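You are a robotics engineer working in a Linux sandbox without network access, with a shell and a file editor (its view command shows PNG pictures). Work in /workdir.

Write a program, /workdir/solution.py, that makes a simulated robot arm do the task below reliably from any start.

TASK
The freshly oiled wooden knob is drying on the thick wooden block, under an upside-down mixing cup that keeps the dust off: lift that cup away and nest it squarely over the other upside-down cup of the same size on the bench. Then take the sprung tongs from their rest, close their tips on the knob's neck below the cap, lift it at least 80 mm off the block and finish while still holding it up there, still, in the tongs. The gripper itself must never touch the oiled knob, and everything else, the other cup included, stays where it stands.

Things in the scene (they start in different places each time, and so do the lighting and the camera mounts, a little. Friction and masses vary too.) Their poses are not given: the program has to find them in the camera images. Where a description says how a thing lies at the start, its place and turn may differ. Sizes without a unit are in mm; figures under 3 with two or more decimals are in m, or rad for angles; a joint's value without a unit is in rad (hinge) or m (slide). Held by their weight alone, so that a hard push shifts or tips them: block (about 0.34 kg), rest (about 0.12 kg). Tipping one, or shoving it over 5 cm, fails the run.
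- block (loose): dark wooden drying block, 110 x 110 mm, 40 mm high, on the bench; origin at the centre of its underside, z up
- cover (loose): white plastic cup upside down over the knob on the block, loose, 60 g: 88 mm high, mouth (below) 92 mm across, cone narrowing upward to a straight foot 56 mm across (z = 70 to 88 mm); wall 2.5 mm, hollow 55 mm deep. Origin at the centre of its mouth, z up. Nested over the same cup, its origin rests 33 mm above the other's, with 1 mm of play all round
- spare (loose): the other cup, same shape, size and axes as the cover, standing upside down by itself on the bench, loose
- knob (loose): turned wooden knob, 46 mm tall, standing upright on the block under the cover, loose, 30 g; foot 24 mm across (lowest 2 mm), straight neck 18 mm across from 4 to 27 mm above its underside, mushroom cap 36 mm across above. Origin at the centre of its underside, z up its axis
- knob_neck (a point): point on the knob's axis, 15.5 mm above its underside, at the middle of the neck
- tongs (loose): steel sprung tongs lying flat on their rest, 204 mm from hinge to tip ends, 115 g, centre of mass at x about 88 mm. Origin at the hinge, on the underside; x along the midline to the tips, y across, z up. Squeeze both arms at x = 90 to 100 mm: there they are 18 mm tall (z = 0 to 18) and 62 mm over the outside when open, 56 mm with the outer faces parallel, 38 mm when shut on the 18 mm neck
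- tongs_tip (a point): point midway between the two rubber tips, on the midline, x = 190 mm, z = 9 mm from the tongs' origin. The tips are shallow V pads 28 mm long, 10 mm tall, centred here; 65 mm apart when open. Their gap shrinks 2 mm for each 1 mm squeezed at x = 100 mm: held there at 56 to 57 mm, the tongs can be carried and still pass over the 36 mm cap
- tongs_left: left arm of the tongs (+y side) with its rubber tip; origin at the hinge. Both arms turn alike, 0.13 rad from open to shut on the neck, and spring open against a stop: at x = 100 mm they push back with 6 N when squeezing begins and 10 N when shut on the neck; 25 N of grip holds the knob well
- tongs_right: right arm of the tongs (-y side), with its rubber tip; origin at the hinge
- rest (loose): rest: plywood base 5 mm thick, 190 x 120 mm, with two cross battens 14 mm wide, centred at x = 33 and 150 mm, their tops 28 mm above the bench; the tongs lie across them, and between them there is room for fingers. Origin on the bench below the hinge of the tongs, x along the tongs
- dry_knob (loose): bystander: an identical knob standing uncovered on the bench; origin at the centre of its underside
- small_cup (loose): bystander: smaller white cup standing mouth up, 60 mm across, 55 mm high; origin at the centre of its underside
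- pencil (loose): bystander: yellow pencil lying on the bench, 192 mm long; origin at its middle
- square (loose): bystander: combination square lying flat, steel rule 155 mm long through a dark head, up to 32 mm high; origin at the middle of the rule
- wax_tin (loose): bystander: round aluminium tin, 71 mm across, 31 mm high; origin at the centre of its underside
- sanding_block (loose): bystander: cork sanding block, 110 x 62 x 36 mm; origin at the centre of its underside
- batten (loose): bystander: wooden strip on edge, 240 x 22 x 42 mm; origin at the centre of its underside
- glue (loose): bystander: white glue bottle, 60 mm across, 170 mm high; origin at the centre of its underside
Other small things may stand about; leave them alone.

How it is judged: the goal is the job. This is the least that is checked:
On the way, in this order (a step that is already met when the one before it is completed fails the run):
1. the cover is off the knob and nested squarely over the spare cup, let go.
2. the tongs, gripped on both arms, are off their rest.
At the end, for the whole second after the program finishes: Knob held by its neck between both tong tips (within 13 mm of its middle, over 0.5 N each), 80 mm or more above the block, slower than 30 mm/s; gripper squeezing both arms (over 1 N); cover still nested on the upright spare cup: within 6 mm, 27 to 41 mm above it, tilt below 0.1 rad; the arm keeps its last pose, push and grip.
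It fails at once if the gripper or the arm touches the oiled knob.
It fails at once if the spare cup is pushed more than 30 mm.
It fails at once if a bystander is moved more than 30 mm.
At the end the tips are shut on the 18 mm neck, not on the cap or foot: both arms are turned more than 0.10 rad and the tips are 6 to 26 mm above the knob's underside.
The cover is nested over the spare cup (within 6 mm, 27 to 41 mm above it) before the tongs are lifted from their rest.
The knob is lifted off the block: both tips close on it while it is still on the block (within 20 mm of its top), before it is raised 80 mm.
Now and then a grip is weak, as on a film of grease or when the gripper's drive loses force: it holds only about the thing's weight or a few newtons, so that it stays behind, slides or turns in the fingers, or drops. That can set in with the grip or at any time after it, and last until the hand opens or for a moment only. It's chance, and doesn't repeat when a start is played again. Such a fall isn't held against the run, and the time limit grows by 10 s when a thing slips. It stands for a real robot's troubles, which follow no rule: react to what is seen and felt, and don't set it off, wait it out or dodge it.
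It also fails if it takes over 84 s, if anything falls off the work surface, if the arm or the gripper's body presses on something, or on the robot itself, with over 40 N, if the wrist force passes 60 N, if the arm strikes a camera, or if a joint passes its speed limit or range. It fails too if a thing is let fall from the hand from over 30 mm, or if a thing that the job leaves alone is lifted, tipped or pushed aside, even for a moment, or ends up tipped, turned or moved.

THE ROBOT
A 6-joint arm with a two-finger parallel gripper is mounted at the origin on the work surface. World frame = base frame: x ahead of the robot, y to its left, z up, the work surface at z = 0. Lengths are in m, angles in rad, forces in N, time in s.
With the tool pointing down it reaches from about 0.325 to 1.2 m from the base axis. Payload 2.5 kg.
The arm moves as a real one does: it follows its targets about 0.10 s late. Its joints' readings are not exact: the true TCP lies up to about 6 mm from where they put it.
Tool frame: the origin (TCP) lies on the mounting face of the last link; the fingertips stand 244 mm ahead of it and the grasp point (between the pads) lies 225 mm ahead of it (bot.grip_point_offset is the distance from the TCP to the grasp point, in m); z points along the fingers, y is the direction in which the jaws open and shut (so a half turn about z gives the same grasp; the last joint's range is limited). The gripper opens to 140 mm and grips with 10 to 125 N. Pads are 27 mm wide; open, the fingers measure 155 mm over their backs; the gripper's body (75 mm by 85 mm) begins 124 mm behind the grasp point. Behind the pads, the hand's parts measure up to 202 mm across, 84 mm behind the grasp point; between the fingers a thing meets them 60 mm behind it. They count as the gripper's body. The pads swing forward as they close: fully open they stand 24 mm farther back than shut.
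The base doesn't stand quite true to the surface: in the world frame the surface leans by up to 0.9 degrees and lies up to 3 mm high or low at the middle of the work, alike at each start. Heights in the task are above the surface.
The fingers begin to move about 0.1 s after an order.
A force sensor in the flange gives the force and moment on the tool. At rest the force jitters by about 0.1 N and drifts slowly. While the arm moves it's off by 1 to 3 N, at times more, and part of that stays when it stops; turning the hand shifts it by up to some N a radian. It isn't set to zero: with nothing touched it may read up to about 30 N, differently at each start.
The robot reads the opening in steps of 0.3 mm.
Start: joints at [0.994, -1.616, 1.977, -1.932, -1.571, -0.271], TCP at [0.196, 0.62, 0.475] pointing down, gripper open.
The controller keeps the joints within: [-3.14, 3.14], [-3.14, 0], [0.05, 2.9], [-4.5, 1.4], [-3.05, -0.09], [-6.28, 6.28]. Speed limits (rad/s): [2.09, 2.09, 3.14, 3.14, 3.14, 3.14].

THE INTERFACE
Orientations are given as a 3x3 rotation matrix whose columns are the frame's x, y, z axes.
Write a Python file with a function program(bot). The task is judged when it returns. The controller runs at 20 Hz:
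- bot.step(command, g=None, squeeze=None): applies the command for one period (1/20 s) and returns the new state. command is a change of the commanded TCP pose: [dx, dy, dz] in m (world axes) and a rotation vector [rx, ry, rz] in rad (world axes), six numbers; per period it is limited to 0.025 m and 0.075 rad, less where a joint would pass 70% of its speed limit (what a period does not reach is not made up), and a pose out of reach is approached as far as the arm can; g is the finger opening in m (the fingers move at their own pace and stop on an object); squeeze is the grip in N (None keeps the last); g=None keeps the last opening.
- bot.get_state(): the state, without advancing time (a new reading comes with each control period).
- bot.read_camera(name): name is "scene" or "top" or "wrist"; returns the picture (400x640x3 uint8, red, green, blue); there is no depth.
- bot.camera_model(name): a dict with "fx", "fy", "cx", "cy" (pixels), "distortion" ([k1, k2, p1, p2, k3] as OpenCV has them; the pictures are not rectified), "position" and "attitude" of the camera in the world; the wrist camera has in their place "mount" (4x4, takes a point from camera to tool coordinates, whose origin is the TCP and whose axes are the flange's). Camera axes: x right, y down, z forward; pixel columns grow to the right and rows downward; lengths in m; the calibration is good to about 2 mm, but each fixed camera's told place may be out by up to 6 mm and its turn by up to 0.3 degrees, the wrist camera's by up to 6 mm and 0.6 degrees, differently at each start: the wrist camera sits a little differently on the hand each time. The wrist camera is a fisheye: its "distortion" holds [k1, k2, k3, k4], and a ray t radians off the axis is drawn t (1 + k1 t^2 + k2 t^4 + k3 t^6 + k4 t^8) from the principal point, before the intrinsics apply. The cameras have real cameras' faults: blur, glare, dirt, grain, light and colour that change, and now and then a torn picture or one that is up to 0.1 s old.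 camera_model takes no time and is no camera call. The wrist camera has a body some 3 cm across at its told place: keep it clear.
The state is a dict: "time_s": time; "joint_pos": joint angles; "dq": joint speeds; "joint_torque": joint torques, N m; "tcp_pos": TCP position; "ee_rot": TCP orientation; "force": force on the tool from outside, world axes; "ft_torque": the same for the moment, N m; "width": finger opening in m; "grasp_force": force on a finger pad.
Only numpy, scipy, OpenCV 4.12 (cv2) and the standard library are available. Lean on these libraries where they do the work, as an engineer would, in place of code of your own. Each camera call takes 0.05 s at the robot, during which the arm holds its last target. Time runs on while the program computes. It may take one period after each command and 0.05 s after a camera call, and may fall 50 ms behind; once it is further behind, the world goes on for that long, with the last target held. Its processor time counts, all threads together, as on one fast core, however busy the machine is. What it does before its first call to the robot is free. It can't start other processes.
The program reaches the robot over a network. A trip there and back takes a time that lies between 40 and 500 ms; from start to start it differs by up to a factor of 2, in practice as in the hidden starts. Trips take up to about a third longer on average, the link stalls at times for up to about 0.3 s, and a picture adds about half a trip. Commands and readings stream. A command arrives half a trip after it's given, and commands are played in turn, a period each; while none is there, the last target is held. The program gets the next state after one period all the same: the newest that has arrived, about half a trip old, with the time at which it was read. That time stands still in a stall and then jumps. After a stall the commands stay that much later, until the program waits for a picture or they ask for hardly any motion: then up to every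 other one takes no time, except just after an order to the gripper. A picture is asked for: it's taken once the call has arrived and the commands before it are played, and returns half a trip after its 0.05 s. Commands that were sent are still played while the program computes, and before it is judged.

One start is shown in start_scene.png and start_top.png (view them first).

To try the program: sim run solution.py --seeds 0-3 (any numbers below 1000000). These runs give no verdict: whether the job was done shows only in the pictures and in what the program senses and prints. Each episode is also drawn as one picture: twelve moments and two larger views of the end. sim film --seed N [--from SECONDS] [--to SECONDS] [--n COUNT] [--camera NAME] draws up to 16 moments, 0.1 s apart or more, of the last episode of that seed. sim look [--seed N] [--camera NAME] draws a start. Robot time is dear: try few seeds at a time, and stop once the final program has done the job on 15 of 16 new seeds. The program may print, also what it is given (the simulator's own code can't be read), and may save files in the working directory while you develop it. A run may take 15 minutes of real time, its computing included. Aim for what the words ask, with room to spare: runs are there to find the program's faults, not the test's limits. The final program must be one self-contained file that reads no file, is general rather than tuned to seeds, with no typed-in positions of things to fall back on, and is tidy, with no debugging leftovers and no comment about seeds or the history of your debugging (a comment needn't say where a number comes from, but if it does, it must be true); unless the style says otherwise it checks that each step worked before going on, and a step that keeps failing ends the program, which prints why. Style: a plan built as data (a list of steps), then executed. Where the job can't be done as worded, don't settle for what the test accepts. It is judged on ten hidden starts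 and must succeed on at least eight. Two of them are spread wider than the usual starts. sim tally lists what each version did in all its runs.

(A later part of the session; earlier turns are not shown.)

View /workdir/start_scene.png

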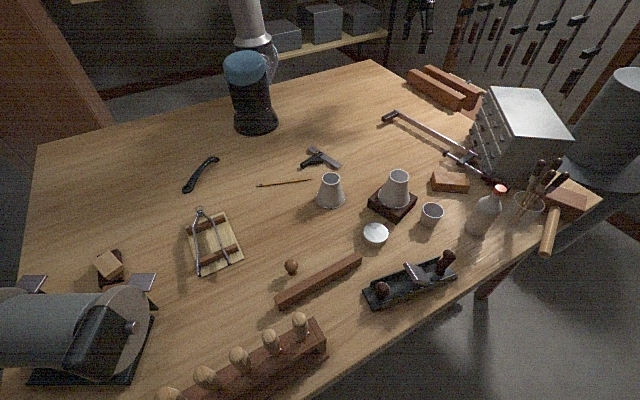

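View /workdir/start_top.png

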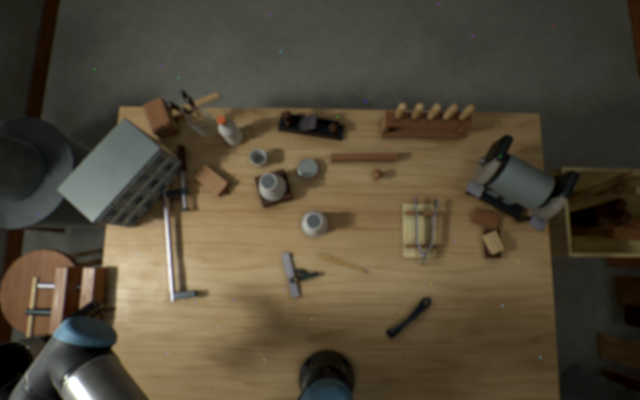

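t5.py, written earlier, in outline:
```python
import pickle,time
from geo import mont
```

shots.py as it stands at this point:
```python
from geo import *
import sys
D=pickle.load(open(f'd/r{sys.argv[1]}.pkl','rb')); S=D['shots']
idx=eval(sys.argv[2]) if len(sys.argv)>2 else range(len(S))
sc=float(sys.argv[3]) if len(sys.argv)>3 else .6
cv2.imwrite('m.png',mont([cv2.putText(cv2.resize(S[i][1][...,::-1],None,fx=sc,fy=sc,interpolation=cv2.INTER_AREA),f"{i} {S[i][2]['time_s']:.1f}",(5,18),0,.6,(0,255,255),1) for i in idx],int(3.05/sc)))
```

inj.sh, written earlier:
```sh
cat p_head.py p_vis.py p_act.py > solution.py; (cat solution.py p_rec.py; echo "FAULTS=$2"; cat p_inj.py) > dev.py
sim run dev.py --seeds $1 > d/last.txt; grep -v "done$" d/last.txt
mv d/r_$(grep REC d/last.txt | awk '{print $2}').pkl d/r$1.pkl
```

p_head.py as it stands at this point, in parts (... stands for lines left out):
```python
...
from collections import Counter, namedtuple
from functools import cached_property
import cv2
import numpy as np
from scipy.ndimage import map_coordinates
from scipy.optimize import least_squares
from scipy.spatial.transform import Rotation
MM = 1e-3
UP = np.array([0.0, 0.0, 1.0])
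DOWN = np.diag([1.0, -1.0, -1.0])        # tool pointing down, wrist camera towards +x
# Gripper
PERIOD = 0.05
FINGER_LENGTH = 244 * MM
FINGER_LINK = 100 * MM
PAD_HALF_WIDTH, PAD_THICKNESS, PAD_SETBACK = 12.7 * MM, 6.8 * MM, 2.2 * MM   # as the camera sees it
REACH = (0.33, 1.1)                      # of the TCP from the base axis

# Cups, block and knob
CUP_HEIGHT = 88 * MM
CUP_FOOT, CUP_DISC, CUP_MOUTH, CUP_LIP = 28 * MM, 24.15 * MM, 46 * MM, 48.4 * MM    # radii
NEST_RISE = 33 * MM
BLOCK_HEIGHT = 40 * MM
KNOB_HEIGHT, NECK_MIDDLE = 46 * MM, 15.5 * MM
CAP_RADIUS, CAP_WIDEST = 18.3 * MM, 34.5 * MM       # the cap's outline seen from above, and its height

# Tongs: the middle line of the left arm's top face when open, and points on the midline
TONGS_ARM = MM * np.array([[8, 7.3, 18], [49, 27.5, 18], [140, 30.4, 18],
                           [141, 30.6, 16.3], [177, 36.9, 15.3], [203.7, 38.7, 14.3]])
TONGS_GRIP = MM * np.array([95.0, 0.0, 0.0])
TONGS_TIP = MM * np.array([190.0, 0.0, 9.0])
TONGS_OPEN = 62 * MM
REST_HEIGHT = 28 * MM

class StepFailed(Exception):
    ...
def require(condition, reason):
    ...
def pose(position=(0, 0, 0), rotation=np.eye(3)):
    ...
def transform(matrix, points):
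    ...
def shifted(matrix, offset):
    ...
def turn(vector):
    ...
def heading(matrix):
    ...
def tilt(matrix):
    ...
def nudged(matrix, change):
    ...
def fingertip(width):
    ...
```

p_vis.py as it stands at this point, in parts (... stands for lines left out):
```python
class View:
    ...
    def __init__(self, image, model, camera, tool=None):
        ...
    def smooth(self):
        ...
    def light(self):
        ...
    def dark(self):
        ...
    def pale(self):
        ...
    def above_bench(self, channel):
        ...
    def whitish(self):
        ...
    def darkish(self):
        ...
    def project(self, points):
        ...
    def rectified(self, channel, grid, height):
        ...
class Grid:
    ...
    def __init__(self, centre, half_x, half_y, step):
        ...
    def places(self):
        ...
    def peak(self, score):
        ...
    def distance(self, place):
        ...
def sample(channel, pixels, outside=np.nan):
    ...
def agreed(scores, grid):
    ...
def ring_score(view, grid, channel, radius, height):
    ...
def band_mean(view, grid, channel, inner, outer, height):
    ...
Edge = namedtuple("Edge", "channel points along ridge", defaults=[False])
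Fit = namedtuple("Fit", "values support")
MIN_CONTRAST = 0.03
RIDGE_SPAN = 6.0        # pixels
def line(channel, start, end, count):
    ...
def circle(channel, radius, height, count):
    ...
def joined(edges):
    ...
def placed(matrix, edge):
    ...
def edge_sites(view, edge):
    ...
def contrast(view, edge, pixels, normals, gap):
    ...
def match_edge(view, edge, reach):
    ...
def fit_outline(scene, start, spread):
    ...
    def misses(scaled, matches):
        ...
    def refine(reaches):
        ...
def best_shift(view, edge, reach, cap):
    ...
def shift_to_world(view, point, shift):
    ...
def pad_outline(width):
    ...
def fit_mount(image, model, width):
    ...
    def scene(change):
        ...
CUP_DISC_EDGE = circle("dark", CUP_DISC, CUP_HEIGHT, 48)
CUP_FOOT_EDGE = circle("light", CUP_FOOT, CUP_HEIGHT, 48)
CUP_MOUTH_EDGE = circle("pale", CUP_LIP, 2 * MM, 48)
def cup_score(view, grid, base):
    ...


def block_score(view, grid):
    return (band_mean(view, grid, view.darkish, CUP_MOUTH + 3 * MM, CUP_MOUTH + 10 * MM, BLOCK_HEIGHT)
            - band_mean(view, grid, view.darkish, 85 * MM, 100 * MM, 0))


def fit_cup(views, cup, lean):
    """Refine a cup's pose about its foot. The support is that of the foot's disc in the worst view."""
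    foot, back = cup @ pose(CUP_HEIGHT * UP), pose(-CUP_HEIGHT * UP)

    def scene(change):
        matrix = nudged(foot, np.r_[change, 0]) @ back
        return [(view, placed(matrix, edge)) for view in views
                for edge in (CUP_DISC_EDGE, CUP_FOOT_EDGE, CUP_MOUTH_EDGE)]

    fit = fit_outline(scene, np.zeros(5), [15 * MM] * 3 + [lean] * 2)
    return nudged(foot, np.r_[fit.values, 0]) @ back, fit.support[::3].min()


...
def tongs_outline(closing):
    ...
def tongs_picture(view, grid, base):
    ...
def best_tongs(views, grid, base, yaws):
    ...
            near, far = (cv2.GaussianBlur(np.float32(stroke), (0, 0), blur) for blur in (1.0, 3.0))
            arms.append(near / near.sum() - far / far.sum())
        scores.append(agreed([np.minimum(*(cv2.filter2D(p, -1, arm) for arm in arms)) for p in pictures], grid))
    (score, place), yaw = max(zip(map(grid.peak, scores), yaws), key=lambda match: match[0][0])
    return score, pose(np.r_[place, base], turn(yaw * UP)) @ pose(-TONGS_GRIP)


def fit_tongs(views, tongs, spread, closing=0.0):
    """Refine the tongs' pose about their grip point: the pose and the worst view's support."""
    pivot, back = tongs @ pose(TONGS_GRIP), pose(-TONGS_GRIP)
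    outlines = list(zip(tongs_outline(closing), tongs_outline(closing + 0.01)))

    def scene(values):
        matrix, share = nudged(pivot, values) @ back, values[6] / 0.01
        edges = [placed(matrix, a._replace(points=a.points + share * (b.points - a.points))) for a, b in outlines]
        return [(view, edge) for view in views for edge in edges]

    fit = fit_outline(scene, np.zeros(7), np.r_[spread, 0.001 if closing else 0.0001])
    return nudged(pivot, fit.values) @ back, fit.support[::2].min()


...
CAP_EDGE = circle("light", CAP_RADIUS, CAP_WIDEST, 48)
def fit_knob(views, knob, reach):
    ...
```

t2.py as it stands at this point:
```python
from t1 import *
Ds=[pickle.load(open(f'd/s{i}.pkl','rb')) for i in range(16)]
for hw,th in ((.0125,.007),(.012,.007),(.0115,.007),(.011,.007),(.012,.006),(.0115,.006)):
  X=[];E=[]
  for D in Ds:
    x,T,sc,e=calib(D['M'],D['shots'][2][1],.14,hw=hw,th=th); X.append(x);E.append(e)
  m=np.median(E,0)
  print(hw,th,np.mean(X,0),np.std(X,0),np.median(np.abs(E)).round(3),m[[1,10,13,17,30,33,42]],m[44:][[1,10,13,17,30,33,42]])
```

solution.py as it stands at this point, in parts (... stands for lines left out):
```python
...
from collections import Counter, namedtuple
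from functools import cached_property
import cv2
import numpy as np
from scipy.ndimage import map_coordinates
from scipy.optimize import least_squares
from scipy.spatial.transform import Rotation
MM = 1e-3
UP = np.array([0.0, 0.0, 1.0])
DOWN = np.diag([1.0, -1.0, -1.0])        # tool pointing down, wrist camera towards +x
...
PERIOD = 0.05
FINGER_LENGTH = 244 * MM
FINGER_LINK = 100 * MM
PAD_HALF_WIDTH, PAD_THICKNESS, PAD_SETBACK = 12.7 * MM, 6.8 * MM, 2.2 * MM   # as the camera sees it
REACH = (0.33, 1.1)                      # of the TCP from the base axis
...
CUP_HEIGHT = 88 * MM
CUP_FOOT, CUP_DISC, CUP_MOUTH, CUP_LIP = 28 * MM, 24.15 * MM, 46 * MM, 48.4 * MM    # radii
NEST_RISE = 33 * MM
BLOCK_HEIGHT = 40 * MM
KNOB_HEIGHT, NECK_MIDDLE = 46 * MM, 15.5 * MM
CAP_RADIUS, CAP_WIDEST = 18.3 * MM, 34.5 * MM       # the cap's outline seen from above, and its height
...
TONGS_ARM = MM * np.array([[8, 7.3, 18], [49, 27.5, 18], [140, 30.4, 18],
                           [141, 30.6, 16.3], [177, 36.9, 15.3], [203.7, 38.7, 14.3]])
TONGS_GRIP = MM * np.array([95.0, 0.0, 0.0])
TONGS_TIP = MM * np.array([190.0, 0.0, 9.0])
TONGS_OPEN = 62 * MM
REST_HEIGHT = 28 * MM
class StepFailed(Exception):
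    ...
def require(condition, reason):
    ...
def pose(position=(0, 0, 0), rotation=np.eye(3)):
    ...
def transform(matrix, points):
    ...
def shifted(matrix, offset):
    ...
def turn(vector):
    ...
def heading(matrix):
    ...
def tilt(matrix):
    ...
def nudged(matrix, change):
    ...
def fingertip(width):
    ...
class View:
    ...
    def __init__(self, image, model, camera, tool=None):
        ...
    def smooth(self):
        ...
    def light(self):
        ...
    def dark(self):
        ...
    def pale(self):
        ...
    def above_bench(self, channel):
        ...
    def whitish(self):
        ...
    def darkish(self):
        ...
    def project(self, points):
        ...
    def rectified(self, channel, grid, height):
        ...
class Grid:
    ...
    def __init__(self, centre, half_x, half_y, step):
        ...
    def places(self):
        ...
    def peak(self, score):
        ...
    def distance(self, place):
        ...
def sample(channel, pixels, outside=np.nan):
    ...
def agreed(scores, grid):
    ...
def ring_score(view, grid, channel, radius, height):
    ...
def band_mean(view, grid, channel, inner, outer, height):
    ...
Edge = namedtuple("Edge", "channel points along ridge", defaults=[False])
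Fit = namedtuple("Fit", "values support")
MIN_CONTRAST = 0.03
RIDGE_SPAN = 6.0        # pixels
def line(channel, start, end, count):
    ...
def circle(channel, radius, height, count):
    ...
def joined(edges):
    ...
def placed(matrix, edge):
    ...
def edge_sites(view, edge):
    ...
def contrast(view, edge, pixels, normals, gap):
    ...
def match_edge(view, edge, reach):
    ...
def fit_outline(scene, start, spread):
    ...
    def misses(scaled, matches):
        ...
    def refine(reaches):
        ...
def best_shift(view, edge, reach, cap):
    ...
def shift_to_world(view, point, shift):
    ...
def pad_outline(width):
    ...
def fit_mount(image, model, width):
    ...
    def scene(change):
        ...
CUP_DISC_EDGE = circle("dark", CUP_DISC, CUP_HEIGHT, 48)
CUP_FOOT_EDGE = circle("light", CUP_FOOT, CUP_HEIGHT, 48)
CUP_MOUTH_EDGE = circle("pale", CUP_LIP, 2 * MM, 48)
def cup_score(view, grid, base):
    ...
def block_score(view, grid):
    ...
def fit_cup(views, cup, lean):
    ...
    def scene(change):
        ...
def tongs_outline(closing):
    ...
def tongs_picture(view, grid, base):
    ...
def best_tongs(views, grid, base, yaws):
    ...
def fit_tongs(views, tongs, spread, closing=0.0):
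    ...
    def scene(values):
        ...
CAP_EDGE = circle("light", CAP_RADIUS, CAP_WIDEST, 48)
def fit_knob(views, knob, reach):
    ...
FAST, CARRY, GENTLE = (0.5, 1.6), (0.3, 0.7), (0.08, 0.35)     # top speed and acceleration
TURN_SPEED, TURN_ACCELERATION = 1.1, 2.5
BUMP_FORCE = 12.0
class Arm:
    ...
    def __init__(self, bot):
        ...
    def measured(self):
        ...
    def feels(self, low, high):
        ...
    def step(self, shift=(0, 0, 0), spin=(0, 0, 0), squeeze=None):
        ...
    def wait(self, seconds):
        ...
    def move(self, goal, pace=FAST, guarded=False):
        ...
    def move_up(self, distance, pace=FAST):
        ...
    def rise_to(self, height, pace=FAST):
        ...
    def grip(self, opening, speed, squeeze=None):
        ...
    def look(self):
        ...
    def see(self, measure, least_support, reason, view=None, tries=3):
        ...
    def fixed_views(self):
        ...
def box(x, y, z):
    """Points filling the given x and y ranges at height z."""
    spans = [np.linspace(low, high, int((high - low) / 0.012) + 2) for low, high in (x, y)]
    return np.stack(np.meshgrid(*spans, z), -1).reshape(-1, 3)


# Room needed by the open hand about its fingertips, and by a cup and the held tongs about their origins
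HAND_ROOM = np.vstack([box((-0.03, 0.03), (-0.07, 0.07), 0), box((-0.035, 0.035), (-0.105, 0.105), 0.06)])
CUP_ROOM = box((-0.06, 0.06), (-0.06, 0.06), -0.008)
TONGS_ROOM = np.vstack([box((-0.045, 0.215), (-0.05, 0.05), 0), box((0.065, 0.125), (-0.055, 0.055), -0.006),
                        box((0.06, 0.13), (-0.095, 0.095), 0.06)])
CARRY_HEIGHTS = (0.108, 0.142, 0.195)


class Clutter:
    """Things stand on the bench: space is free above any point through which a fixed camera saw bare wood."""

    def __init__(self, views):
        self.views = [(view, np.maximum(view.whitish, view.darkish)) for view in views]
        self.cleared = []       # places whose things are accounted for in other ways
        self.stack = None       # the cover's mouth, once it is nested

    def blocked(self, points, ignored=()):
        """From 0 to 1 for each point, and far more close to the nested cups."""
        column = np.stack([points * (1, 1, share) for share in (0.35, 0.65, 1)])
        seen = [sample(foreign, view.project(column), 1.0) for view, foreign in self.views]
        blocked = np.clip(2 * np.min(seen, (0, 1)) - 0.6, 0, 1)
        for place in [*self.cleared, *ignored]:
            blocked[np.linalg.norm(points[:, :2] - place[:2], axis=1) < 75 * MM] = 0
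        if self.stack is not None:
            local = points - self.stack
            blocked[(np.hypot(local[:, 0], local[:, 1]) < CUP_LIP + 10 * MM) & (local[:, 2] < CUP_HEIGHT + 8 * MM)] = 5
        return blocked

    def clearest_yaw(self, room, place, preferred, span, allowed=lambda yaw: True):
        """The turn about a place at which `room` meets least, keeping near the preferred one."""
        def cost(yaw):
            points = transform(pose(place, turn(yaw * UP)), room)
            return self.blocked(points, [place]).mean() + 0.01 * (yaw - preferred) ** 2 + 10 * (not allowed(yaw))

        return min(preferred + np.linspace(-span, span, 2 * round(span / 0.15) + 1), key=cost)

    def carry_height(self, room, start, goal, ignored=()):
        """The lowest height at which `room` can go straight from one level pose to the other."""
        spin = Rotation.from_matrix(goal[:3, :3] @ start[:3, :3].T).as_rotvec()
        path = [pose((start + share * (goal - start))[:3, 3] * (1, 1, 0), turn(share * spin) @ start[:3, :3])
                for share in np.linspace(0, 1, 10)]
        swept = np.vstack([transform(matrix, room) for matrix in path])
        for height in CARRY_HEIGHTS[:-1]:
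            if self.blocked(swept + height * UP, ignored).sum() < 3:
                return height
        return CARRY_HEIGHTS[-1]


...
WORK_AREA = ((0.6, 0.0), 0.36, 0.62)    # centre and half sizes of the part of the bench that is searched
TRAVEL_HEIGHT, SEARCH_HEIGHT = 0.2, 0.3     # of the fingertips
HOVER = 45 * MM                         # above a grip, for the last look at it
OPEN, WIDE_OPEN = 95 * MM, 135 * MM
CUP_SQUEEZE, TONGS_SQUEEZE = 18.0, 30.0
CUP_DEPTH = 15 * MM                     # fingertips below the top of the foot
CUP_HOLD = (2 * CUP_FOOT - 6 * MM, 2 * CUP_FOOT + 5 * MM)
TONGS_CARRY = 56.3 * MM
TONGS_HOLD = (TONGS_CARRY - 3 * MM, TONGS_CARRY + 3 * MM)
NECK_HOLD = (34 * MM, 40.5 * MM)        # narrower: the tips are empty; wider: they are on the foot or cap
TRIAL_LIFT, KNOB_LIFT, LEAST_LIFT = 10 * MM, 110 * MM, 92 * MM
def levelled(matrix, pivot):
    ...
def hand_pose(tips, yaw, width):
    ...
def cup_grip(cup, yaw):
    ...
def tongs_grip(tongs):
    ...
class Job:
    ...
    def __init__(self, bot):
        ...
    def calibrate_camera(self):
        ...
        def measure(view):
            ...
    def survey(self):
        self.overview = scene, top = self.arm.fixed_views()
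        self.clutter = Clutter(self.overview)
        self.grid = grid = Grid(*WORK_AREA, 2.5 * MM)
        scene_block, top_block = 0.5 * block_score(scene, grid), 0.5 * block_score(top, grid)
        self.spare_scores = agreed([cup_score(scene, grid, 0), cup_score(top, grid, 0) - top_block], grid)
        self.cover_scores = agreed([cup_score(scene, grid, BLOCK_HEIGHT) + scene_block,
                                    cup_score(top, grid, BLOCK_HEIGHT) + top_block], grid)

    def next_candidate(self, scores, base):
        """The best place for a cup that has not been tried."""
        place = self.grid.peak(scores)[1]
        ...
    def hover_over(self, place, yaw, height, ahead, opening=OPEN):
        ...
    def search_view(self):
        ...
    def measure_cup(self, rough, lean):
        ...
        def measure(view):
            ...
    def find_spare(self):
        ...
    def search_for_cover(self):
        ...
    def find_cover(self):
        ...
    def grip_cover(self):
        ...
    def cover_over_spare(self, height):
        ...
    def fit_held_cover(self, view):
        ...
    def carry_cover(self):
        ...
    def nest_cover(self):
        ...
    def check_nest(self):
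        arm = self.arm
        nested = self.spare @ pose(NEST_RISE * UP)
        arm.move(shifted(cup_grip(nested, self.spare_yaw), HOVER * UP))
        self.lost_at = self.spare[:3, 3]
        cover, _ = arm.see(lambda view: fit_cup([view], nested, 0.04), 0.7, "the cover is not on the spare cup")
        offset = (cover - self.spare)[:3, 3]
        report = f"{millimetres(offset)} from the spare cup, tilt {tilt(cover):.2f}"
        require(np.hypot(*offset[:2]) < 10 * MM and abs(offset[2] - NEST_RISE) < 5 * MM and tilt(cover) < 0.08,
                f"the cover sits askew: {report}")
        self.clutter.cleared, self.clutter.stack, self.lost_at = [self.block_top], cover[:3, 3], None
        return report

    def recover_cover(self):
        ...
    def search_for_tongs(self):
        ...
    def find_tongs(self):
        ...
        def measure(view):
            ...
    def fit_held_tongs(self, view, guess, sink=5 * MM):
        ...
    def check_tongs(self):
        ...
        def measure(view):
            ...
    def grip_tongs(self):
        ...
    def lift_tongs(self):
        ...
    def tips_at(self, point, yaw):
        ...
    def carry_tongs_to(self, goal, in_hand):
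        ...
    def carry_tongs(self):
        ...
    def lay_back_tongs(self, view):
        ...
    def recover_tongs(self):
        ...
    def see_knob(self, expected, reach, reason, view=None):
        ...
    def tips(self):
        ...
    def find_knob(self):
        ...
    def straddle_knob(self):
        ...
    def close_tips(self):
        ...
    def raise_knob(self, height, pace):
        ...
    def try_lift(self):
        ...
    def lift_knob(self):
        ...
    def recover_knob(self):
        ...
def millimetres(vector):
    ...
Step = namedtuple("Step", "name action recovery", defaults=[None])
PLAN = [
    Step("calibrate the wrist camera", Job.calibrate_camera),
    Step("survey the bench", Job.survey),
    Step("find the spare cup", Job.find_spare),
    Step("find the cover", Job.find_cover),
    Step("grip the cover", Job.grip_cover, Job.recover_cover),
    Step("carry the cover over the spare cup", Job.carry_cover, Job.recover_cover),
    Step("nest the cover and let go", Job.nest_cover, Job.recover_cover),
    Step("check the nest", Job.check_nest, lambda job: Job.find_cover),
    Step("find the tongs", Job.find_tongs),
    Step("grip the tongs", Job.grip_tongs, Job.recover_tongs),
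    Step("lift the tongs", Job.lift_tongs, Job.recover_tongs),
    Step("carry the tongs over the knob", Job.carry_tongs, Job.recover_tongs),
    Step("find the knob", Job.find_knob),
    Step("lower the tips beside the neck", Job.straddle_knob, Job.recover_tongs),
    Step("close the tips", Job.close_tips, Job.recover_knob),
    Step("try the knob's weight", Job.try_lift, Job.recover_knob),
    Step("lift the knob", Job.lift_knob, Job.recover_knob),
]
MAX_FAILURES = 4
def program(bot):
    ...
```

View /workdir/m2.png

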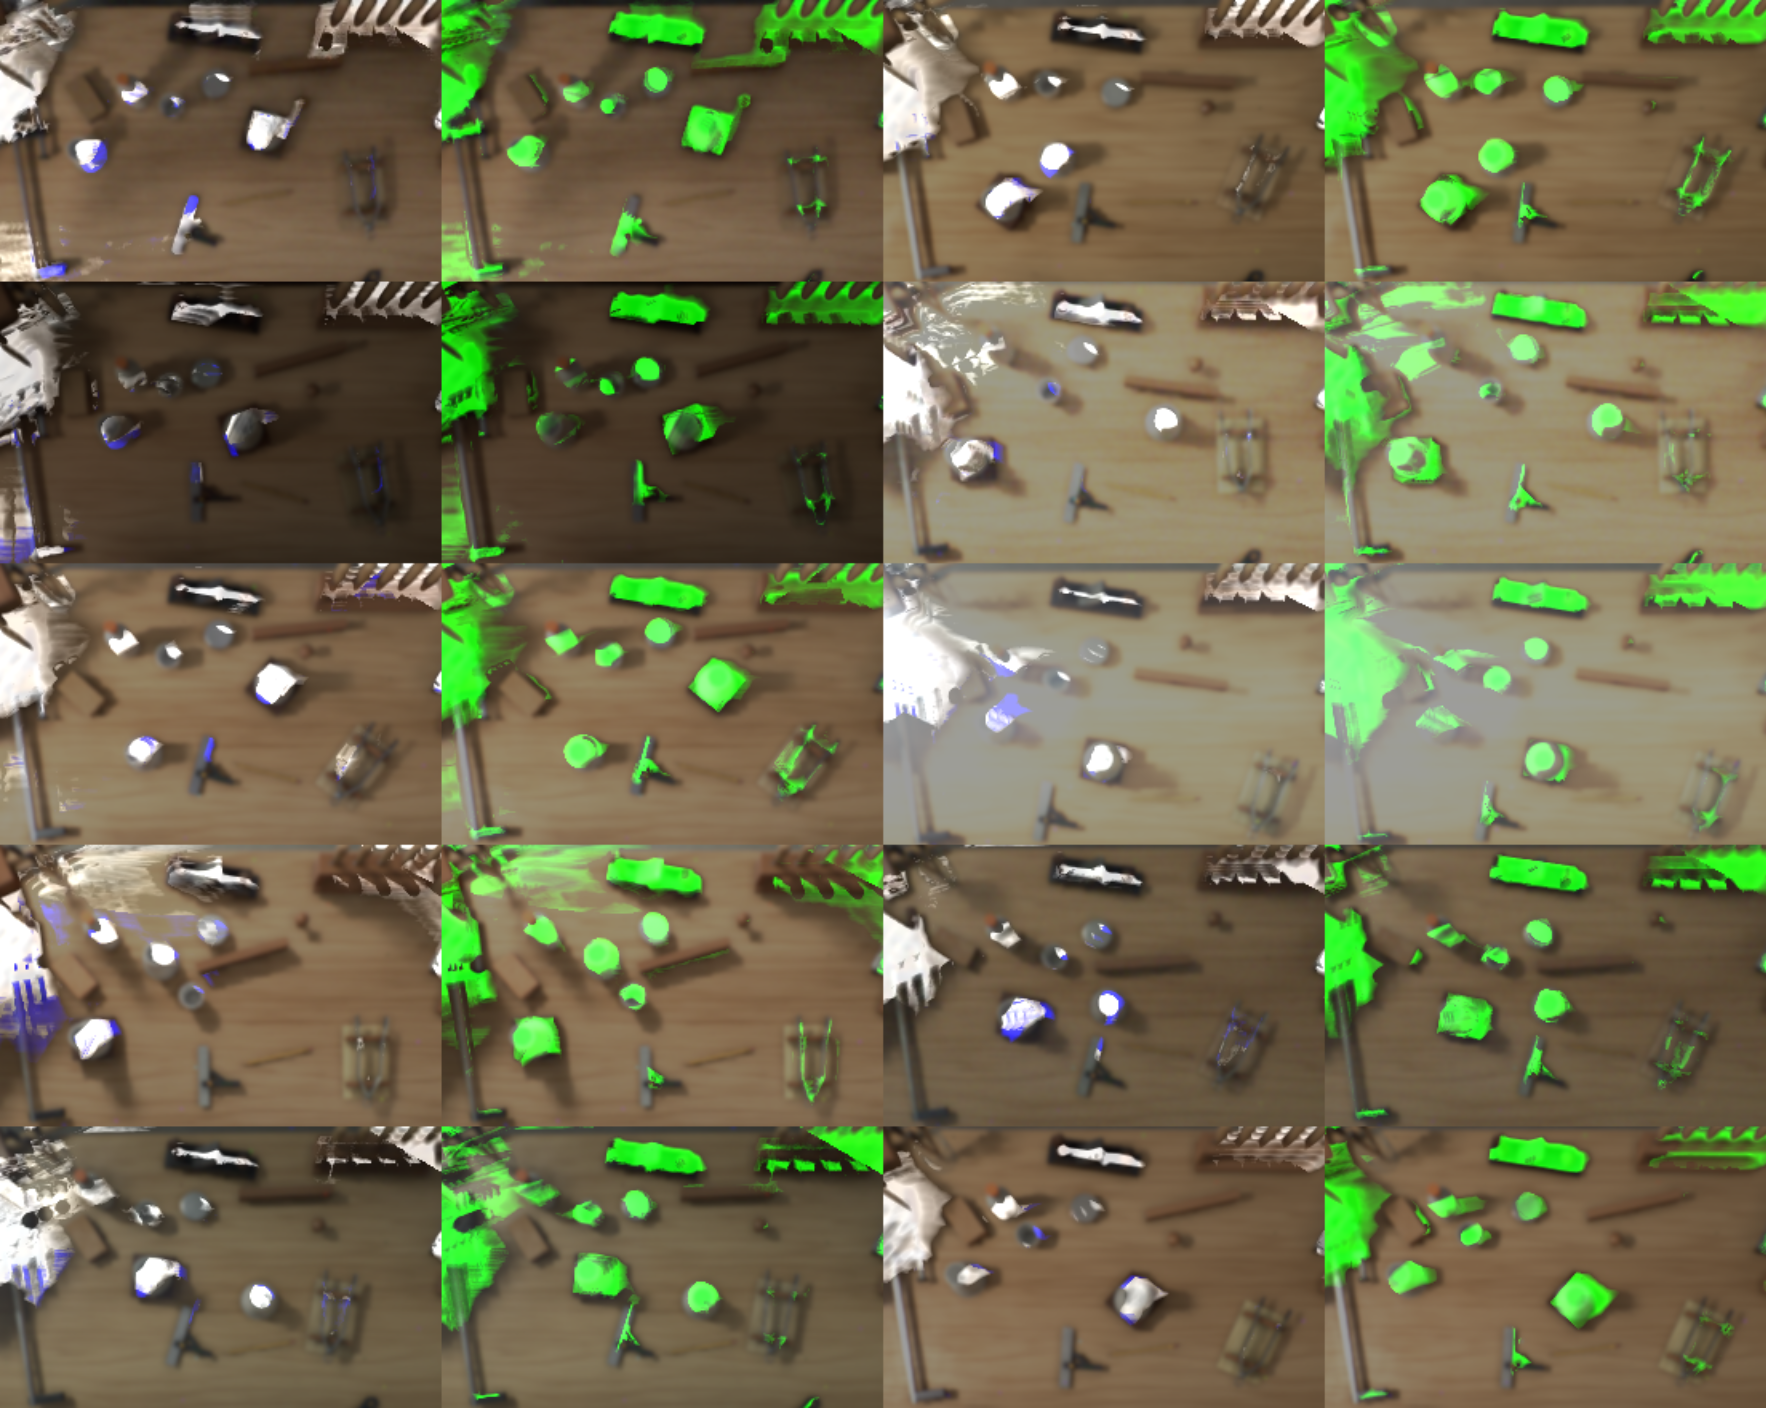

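```bash
cd /workdir; python3 - <<'E'
def rep(a,b):
    global s
    assert s.count(a)==1,(s.count(a),a); s=s.replace(a,b)
def sect(a,b,new):
    global s
    i=s.index(a); j=s.index(b,i); s=s[:i]+new+s[j:]
s=open('p_head.py').read()
rep("# Cups, block and knob","# Cups, block, knob and the tall glue bottle")
rep("\n# Tongs: the","GLUE_RADIUS, GLUE_HEIGHT = 30 * MM, 170 * MM\n\n# Tongs: the")
open('p_head.py','w').write(s)
s=open('p_vis.py').read()
rep('''def fit_cup(''','''def glue_score(view, grid):
    """How much each place looks like the glue bottle: an orange cap over a white body."""
    orange = np.log(view.smooth[..., 0] / view.smooth[..., 1])
    cap, around = (band_mean(view, grid, orange, *band, GLUE_HEIGHT - 8 * MM) for band in ((0, 0.01), (0.02, 0.03)))
    body = band_mean(view, grid, view.whitish * (1 - view.darkish), 0, 20 * MM, GLUE_HEIGHT / 2)
    return np.clip((cap - around) / 0.3, -1, 1) + 0.7 * body


def fit_cup(''')
open('p_vis.py','w').write(s)
s=open('p_act.py').read()
sect('class Clutter','    def clearest_yaw','''class Clutter:
    """What stands in the way: the tall things that have been located, and whatever hides the bare bench."""

    def __init__(self, views):
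        self.views = [(view, np.maximum(view.whitish, view.darkish)) for view in views]
        self.cleared = []       # places whose things are accounted for in other ways
        self.pillars = []       # (foot, radius, height) of tall things

    def blocked(self, points, ignored=()):
        """For each point: up to 1 if no camera sees bare bench through it or below it, far more at a pillar."""
        column = np.stack([points * (1, 1, share) for share in (0.35, 0.65, 1)])
        seen = [sample(foreign, view.project(column), 1.0) for view, foreign in self.views]
        blocked = np.clip(2 * np.min(seen, (0, 1)) - 0.6, 0, 1)
        for place in [*self.cleared, *ignored]:
            blocked[np.linalg.norm(points[:, :2] - place[:2], axis=1) < 75 * MM] = 0
        for foot, radius, height in self.pillars:
            local = points - foot
            blocked[(np.hypot(local[:, 0], local[:, 1]) < radius + 10 * MM) & (local[:, 2] < height + 5 * MM)] = SOLID
        return blocked

''')
rep("CARRY_HEIGHTS = (0.108, 0.142, 0.195)\n","CARRY_HEIGHTS = (0.108, 0.145, 0.195)\nSOLID = 40      # this many blocked points along a path are more than the map's own blemishes\n")
rep(".sum() < 3:",".sum() < SOLID:")
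rep("np.linspace(0, 1, 10)]","np.linspace(0, 1, 12)]")
rep("self.clutter.cleared, self.clutter.stack, self.lost_at = [self.block_top], cover[:3, 3], None","""self.clutter.cleared += [self.block_top, cover[:3, 3]]
        self.clutter.pillars.append((cover[:3, 3], CUP_LIP, CUP_HEIGHT))
        self.lost_at = None""")
rep('''cup_score(top, grid, BLOCK_HEIGHT) + top_block], grid)
''','''cup_score(top, grid, BLOCK_HEIGHT) + top_block], grid)
        glue = np.r_[grid.peak(agreed([glue_score(view, grid) for view in self.overview], grid))[1], 0]
        self.clutter.pillars.append((glue, GLUE_RADIUS + 8 * MM, GLUE_HEIGHT))
        return f"glue bottle at {millimetres(glue)}"
''')
open('p_act.py','w').write(s)
E
cat > t17.py <<'E'
from t5 import *
out=[]
for i in range(16):
    D=pickle.load(open(f'd/s{i}.pkl','rb')); V=[fixed(D,0),fixed(D,1)]; g=Grid((.6,0),.36,.62,.0025)
    sc=agreed([glue_score(v,g) for v in V],g); a,p=g.peak(sc); sc[g.distance(p)<.06]=0; print(i,p,a,sc.max())
    o=V[0].image[...,::-1].copy()
    for z in (0,.17): cv2.polylines(o,[np.int32(V[0].project(circle('',.03,z,20).points+np.r_[p,0]))],True,(255,0,0))
    out.append(o[130:300,350:550])
cv2.imwrite('m.png',mont(out,8))
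E
python3 t17.py
```

View /workdir/m.png

```text
0 [0.73 0.3 ] 2.7275007 1.6685185
1 [0.72 0.32] 3.0161948 1.6458199
2 [0.74 0.3 ] 2.8157043 1.9359396
3 [0.73 0.26] 2.400205 1.9491717
4 [0.74 0.31] 2.9821749 1.758872
5 [0.76 0.33] 2.855431 1.9193227
6 [0.72 0.26] 2.9105809 1.7351847
7 [0.74 0.29] 2.724089 1.6119044
8 [0.72 0.26] 2.8967707 1.8715558
9 [0.78 0.31] 2.1251454 1.4969652
10 [0.76 0.29] 2.8422875 1.6088669
11 [0.71 0.28] 2.4497585 1.4677558
12 [0.73 0.33] 2.5612116 1.7305979
13 [0.73 0.29] 2.8839664 1.7667096
14 [0.79 0.35] 2.8890917 1.5461853
15 [0.77 0.32] 2.8342328 1.5605383
```

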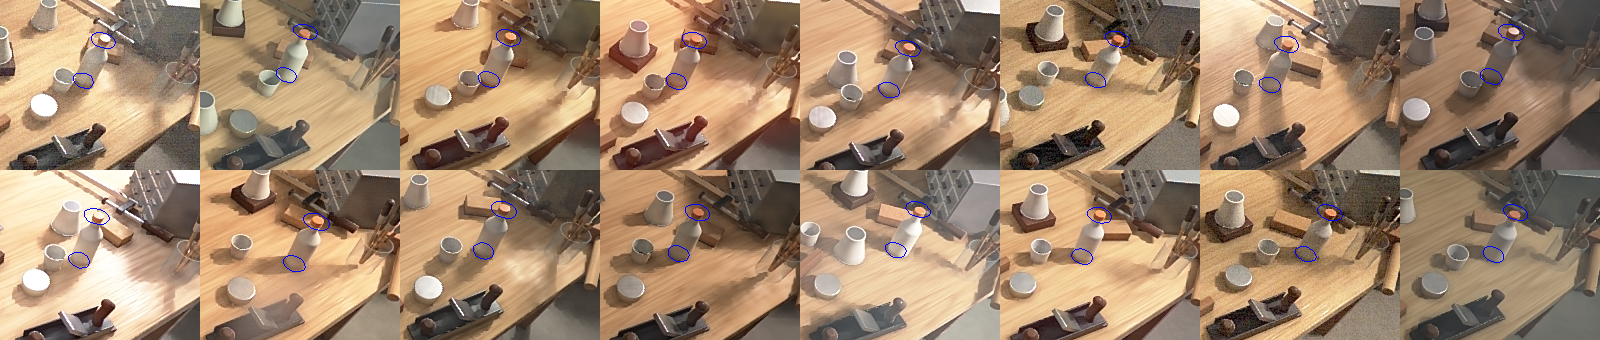

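```bash
cd /workdir; bash inj.sh 22 "[('carry_cover',1.8,.062,4),('carry_tongs',2.0,.0625,1)]"; bash inj.sh 23 "[('nest_cover',.2,.062,4),('straddle_knob',1.2,.07,8)]";  bash inj.sh 24 "[('lift_knob',.45,.06,6)]"
```

```text
seed 22: ran (51.48 s, 1.28 s of it while the program computed)
  peaks (forces smoothed over 0.04 s; joint_speed as a share of its limit): {'wrist_N': 8.54, 'joint_speed': 0.58}
  printed:
      1.2 s  survey the bench: glue bottle at (732.5, 325.0, 0.0) mm
      6.5 s  find the spare cup: at (578.9, -94.5, 2.8) mm
      9.9 s  find the cover: at (604.1, 286.5, 41.6) mm, tilt 0.02
       INJECT carry_cover 13.8333
     14.5 s  carry the cover over the spare cup: FAILED, the grip gave way
     20.4 s  find the cover: at (606.2, 31.8, 1.7) mm, tilt 0.02
     25.4 s  carry the cover over the spare cup: at height 108 mm, shifted 1.2 mm in the fingers
     29.2 s  check the nest: (0.6, 1.4, 34.3) mm from the spare cup, tilt 0.02
     32.8 s  find the tongs: at (390.5, -343.5, 35.1) mm, heading 0.17, tilt 0.04
     35.1 s  grip the tongs: tips at (95.3, 0.0, 233.3) mm in the tool frame
     36.3 s  lift the tongs: tips drifted (-0.1, 0.3, -0.4) mm
       INJECT carry_tongs 38.325
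     42.1 s  carry the tongs over the knob: at height 195 mm, heading 0.02, tips drifted (0.2, 0.3, -0.9) mm
     42.8 s  find the knob: at (605.7, 290.2, 44.0) mm
     45.1 s  lower the tips beside the neck: knob (-0.2, 0.8, -0.0) mm from the tips
     47.1 s  close the tips: opening 37.6 mm, grip 29 N
     48.1 s  try the knob's weight: knob moved (0.1, 0.1, 9.1) mm
     50.1 s  lift the knob: knob moved (0.2, 0.1, 108.3) mm, opening 37.6 mm
    Done: the knob is held up in the tongs.
    REC c6086c
seed 22 drawn, picture: /workdir/pics/film_33_22.png
1 run
seed 23: ran (59.6 s, 2.8 s of it while the program computed)
  peaks (forces smoothed over 0.04 s; joint_speed as a share of its limit): {'wrist_N': 12.73, 'joint_speed': 0.53}
  printed:
      1.1 s  survey the bench: glue bottle at (730.0, 270.0, 0.0) mm
      4.9 s  find the spare cup: at (541.4, 367.2, -0.4) mm
      8.1 s  find the cover: at (528.7, 99.8, 41.8) mm, tilt 0.02
     13.2 s  carry the cover over the spare cup: at height 108 mm, shifted 0.8 mm in the fingers
       INJECT nest_cover 13.3833
     14.0 s  nest the cover and let go: FAILED, the grip gave way
     16.1 s  check the nest: (-0.3, -0.1, 33.4) mm from the spare cup, tilt 0.01
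     21.0 s  find the tongs: at (347.7, -298.9, 32.3) mm, heading -0.23, tilt 0.01
     23.4 s  grip the tongs: tips at (95.1, 0.0, 230.8) mm in the tool frame
     24.6 s  lift the tongs: tips drifted (-0.3, -0.0, -1.1) mm
     28.1 s  carry the tongs over the knob: at height 108 mm, heading 0.37, tips drifted (0.5, -0.1, 1.6) mm
     28.8 s  find the knob: at (529.0, 101.1, 45.9) mm
       INJECT straddle_knob 29.975
     31.4 s  lower the tips beside the neck: FAILED, the tongs have moved in the fingers
     43.9 s  find the tongs: at (348.3, -286.9, 3.7) mm, heading -0.35, tilt 0.33
     46.3 s  grip the tongs: tips at (95.0, 0.0, 236.4) mm in the tool frame
     47.5 s  lift the tongs: tips drifted (-0.4, -0.1, -0.8) mm
     50.7 s  carry the tongs over the knob: at height 108 mm, heading 0.37, tips drifted (-0.1, -0.0, -0.5) mm
     51.3 s  find the knob: at (529.3, 101.1, 45.7) mm
     53.5 s  lower the tips beside the neck: knob (-0.1, 0.6, -0.0) mm from the tips
     55.2 s  close the tips: opening 37.6 mm, grip 29 N
     56.3 s  try the knob's weight: knob moved (0.3, -0.0, 8.3) mm
     58.2 s  lift the knob: knob moved (0.4, -0.1, 107.8) mm, opening 37.6 mm
    Done: the knob is held up in the tongs.
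    REC 204ed2
seed 23 drawn, picture: /workdir/pics/film_34_23.png
1 run
seed 24: ran (72.57 s, 2.88 s of it while the program computed)
  peaks (forces smoothed over 0.04 s; joint_speed as a share of its limit): {'wrist_N': 8.68, 'joint_speed': 0.47}
  printed:
      1.2 s  survey the bench: glue bottle at (730.0, 267.5, 0.0) mm
      6.0 s  find the spare cup: at (694.4, 57.7, 3.2) mm
      9.6 s  find the cover: at (465.4, 352.5, 41.0) mm, tilt 0.01
     15.3 s  carry the cover over the spare cup: at height 108 mm, shifted 1.8 mm in the fingers
     19.0 s  check the nest: (-0.4, 0.4, 32.1) mm from the spare cup, tilt 0.01
     23.5 s  find the tongs: at (298.8, -370.8, 32.3) mm, heading -0.44, tilt 0.01
     25.8 s  grip the tongs: tips at (95.0, 0.0, 229.9) mm in the tool frame
     27.0 s  lift the tongs: tips drifted (0.7, -0.0, 1.4) mm
     32.5 s  carry the tongs over the knob: at height 108 mm, heading 0.01, tips drifted (0.7, 0.0, 1.0) mm
     33.1 s  find the knob: at (469.1, 351.2, 43.7) mm
     35.4 s  lower the tips beside the neck: knob (-1.2, -0.0, -0.0) mm from the tips
     37.2 s  close the tips: opening 37.3 mm, grip 29 N
     38.2 s  try the knob's weight: knob moved (0.3, 0.0, 8.3) mm
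       INJECT lift_knob 38.5667
     39.2 s  lift the knob: FAILED, the grip gave way
     54.5 s  find the tongs: at (299.0, -370.3, 32.0) mm, heading -0.45, tilt 0.03
     56.8 s  grip the tongs: tips at (95.0, 0.0, 229.7) mm in the tool frame
     58.0 s  lift the tongs: tips drifted (0.4, 0.2, 0.5) mm
     63.5 s  carry the tongs over the knob: at height 108 mm, heading 0.01, tips drifted (0.5, 0.1, 0.1) mm
     64.1 s  find the knob: at (473.4, 348.9, 43.5) mm
     66.4 s  lower the tips beside the neck: knob (-1.2, -0.0, -0.0) mm from the tips
     68.2 s  close the tips: opening 37.3 mm, grip 29 N
     69.2 s  try the knob's weight: knob moved (0.3, 0.1, 8.4) mm
     71.2 s  lift the knob: knob moved (0.5, -0.1, 107.1) mm, opening 37.3 mm
    Done: the knob is held up in the tongs.
    REC b5fa09
seed 24 drawn, picture: /workdir/pics/film_35_24.png
1 run
```

```bash
cd /workdir; python3 shots.py 23 "range(17,32)"; sim film --seed 23 --from 29.5 --to 48 --n 16 --camera wrist
```

View /workdir/m.png

```text
picture: /workdir/pics/part_1_23.png
```

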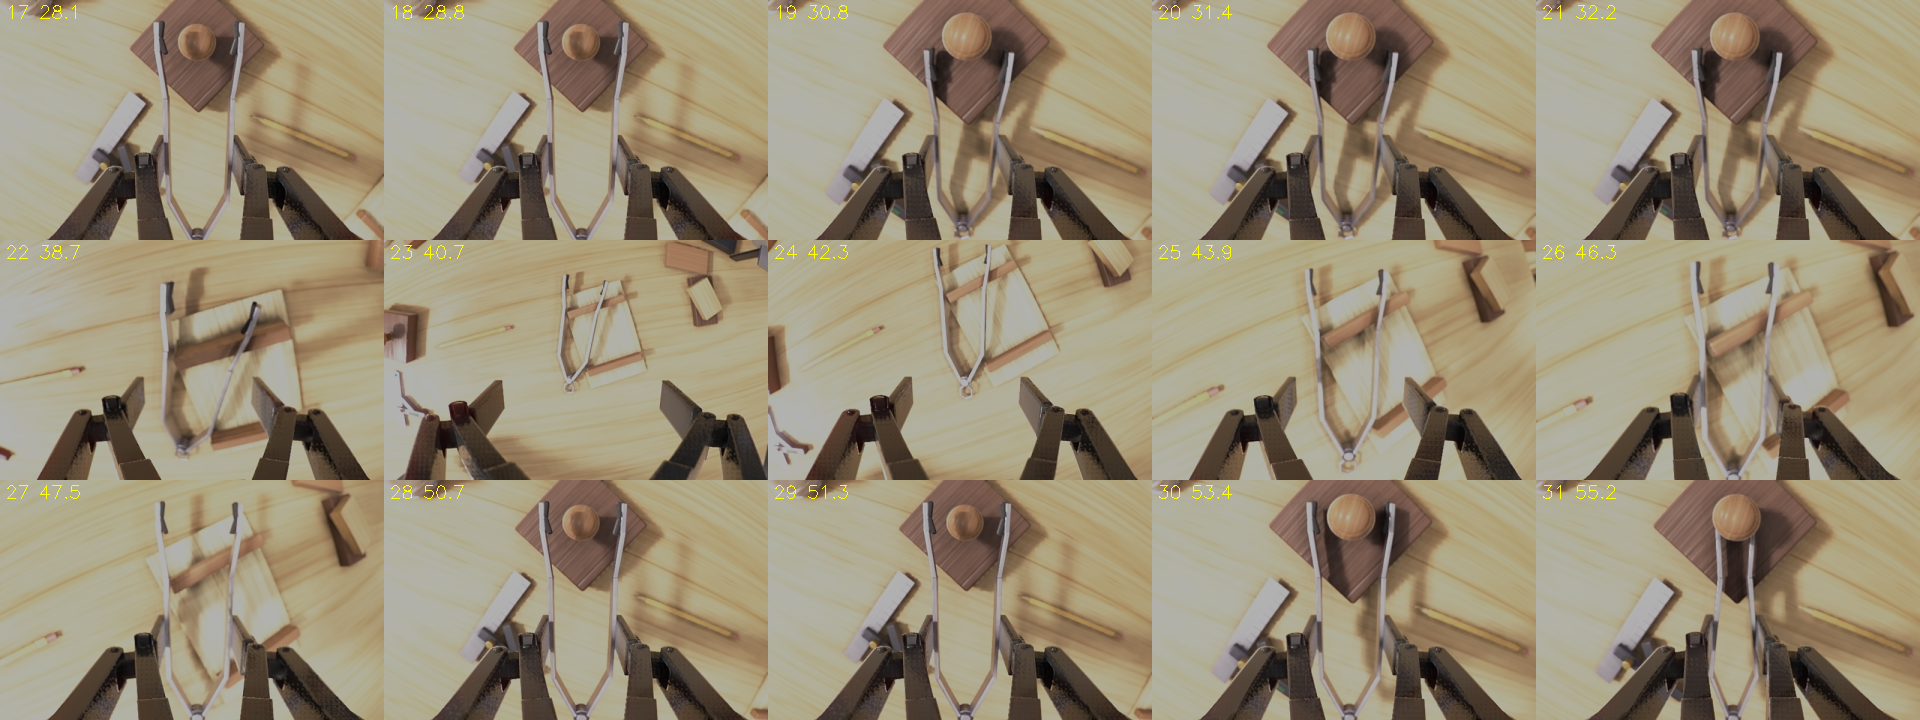

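```bash
cd /workdir; python3 - <<'E'
def rep(a,b):
    global s
    assert s.count(a)==1,(s.count(a),a); s=s.replace(a,b)
def sect(a,b,new):
    global s
    i=s.index(a); j=s.index(b,i); s=s[:i]+new+s[j:]
s=open('p_vis.py').read()
rep('''def fit_tongs(''','''def slipped_tongs(view, gripped, closing, count):
    """The likeliest poses of tongs that have slid and pitched between the pads since they lay at `gripped`."""
    strips = tongs_outline(closing)[0]
    strips = strips._replace(points=strips.points[::2], along=strips.along[::2])
    guesses = [gripped @ pose(TONGS_GRIP + MM * np.array([slide, 0, -sink]), turn((0, pitch, 0))) @ pose(-TONGS_GRIP)
               for pitch in np.arange(-0.7, 0.71, 0.07) for slide in range(-24, 25, 4) for sink in range(-4, 25, 4)]
    edge = joined([placed(guess, strips) for guess in guesses])
    scores = np.clip(contrast(view, edge, *edge_sites(view, edge), 1.0), 0, 0.2).reshape(len(guesses), -1).mean(1)
    return [guesses[index] for index in np.argsort(-scores)[:count]]


def fit_tongs(''')
open('p_vis.py','w').write(s)
E
cat > t18.py <<'E'
exec(open('lib.py').read()); exec(open('p_act.py').read())
D,V=load(23); o=[]
H=pose([-.095,0,.2384],DOWN)@pose(TONGS_GRIP,turn((0,.02,0)))@pose(-TONGS_GRIP)
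v=V[21]; c=(.062-v.st['width'])/.19; print(v.st['width'],v.st['grasp_force'],v.tool[2,3])
def show(P,su):
    Q=np.linalg.inv(v.tool)@P; print(round(su,2),transform(Q,TONGS_GRIP)*1e3,transform(Q,TONGS_TIP)*1e3,'hinge z',P[2,3].round(3))
sp=[5*MM,2*MM,5*MM,.005,.05,.01]
g=[H@pose(TONGS_GRIP-s*UP,turn((0,p,0)))@pose(-TONGS_GRIP) for p in np.arange(-.75,.76,.15) for s in (0,.009)]
P0,su=max((fit_tongs([v],v.tool@x,sp,c) for x in g),key=lambda f:f[1]); show(P0,su)
t=time.process_time(); G=slipped_tongs(v,v.tool@H,c,6); print(time.process_time()-t)
F=[fit_tongs([v],x,sp,c) for x in G]
for P,su in F: show(P,su)
P=max(F,key=lambda f:f[1])[0]
cv2.imwrite('m.png',np.hstack([draw(v,[placed(X,tongs_outline(c)[0])],(225,0,425,400),2.4) for X in (P0,P)]))
print([(round(st['time_s'],1),round(st['tcp_pos'][2],3),round(st['grasp_force'],1)) for c,g,st in D['log'] if 32<st['time_s']<38.5][::6])
E
python3 t18.py
```

View /workdir/m.png

View /workdir/pics/part_1_23.png

```text
0.056535999999999996 6.280061103170738 0.2885726537465737
0.72 [-13.98   0.1  259.6 ] [ 75.9    1.17 227.54] hinge z 0.006
0.2750914400000002
0.7 [-13.77   0.14 259.35] [ 76.04   1.14 227.13] hinge z 0.006
0.7 [-13.88  -0.02 259.4 ] [ 75.95   1.08 227.24] hinge z 0.006
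0.65 [-16.82  -0.18 264.04] [ 73.24   0.89 232.52] hinge z 0.002
0.69 [-13.69  -0.06 259.15] [ 76.13   1.06 226.94] hinge z 0.006
0.72 [-14.    -0.02 259.6 ] [ 75.84   1.11 227.48] hinge z 0.005
0.71 [-13.7   -0.03 259.37] [ 76.22   1.16 227.44] hinge z 0.006
[(33.1, np.float64(0.289), 6.3), (33.4, np.float64(0.296), 5.4), (33.7, np.float64(0.344), 5.3), (34.0, np.float64(0.391), 5.2), (34.3, np.float64(0.398), 5.2), (34.6, np.float64(0.394), 5.3), (34.9, np.float64(0.388), 5.2), (35.2, np.float64(0.38), 5.2), (35.5, np.float64(0.371), 5.2), (35.8, np.float64(0.363), 5.3), (36.1, np.float64(0.358), 5.3), (36.4, np.float64(0.356), 5.3), (36.7, np.float64(0.333), 5.3), (37.0, np.float64(0.304), 5.3), (37.2, np.float64(0.299), 5.3), (37.6, np.float64(0.285), 5.2), (37.9, np.float64(0.28), 0.0), (38.2, np.float64(0.28), 0.0)]
```

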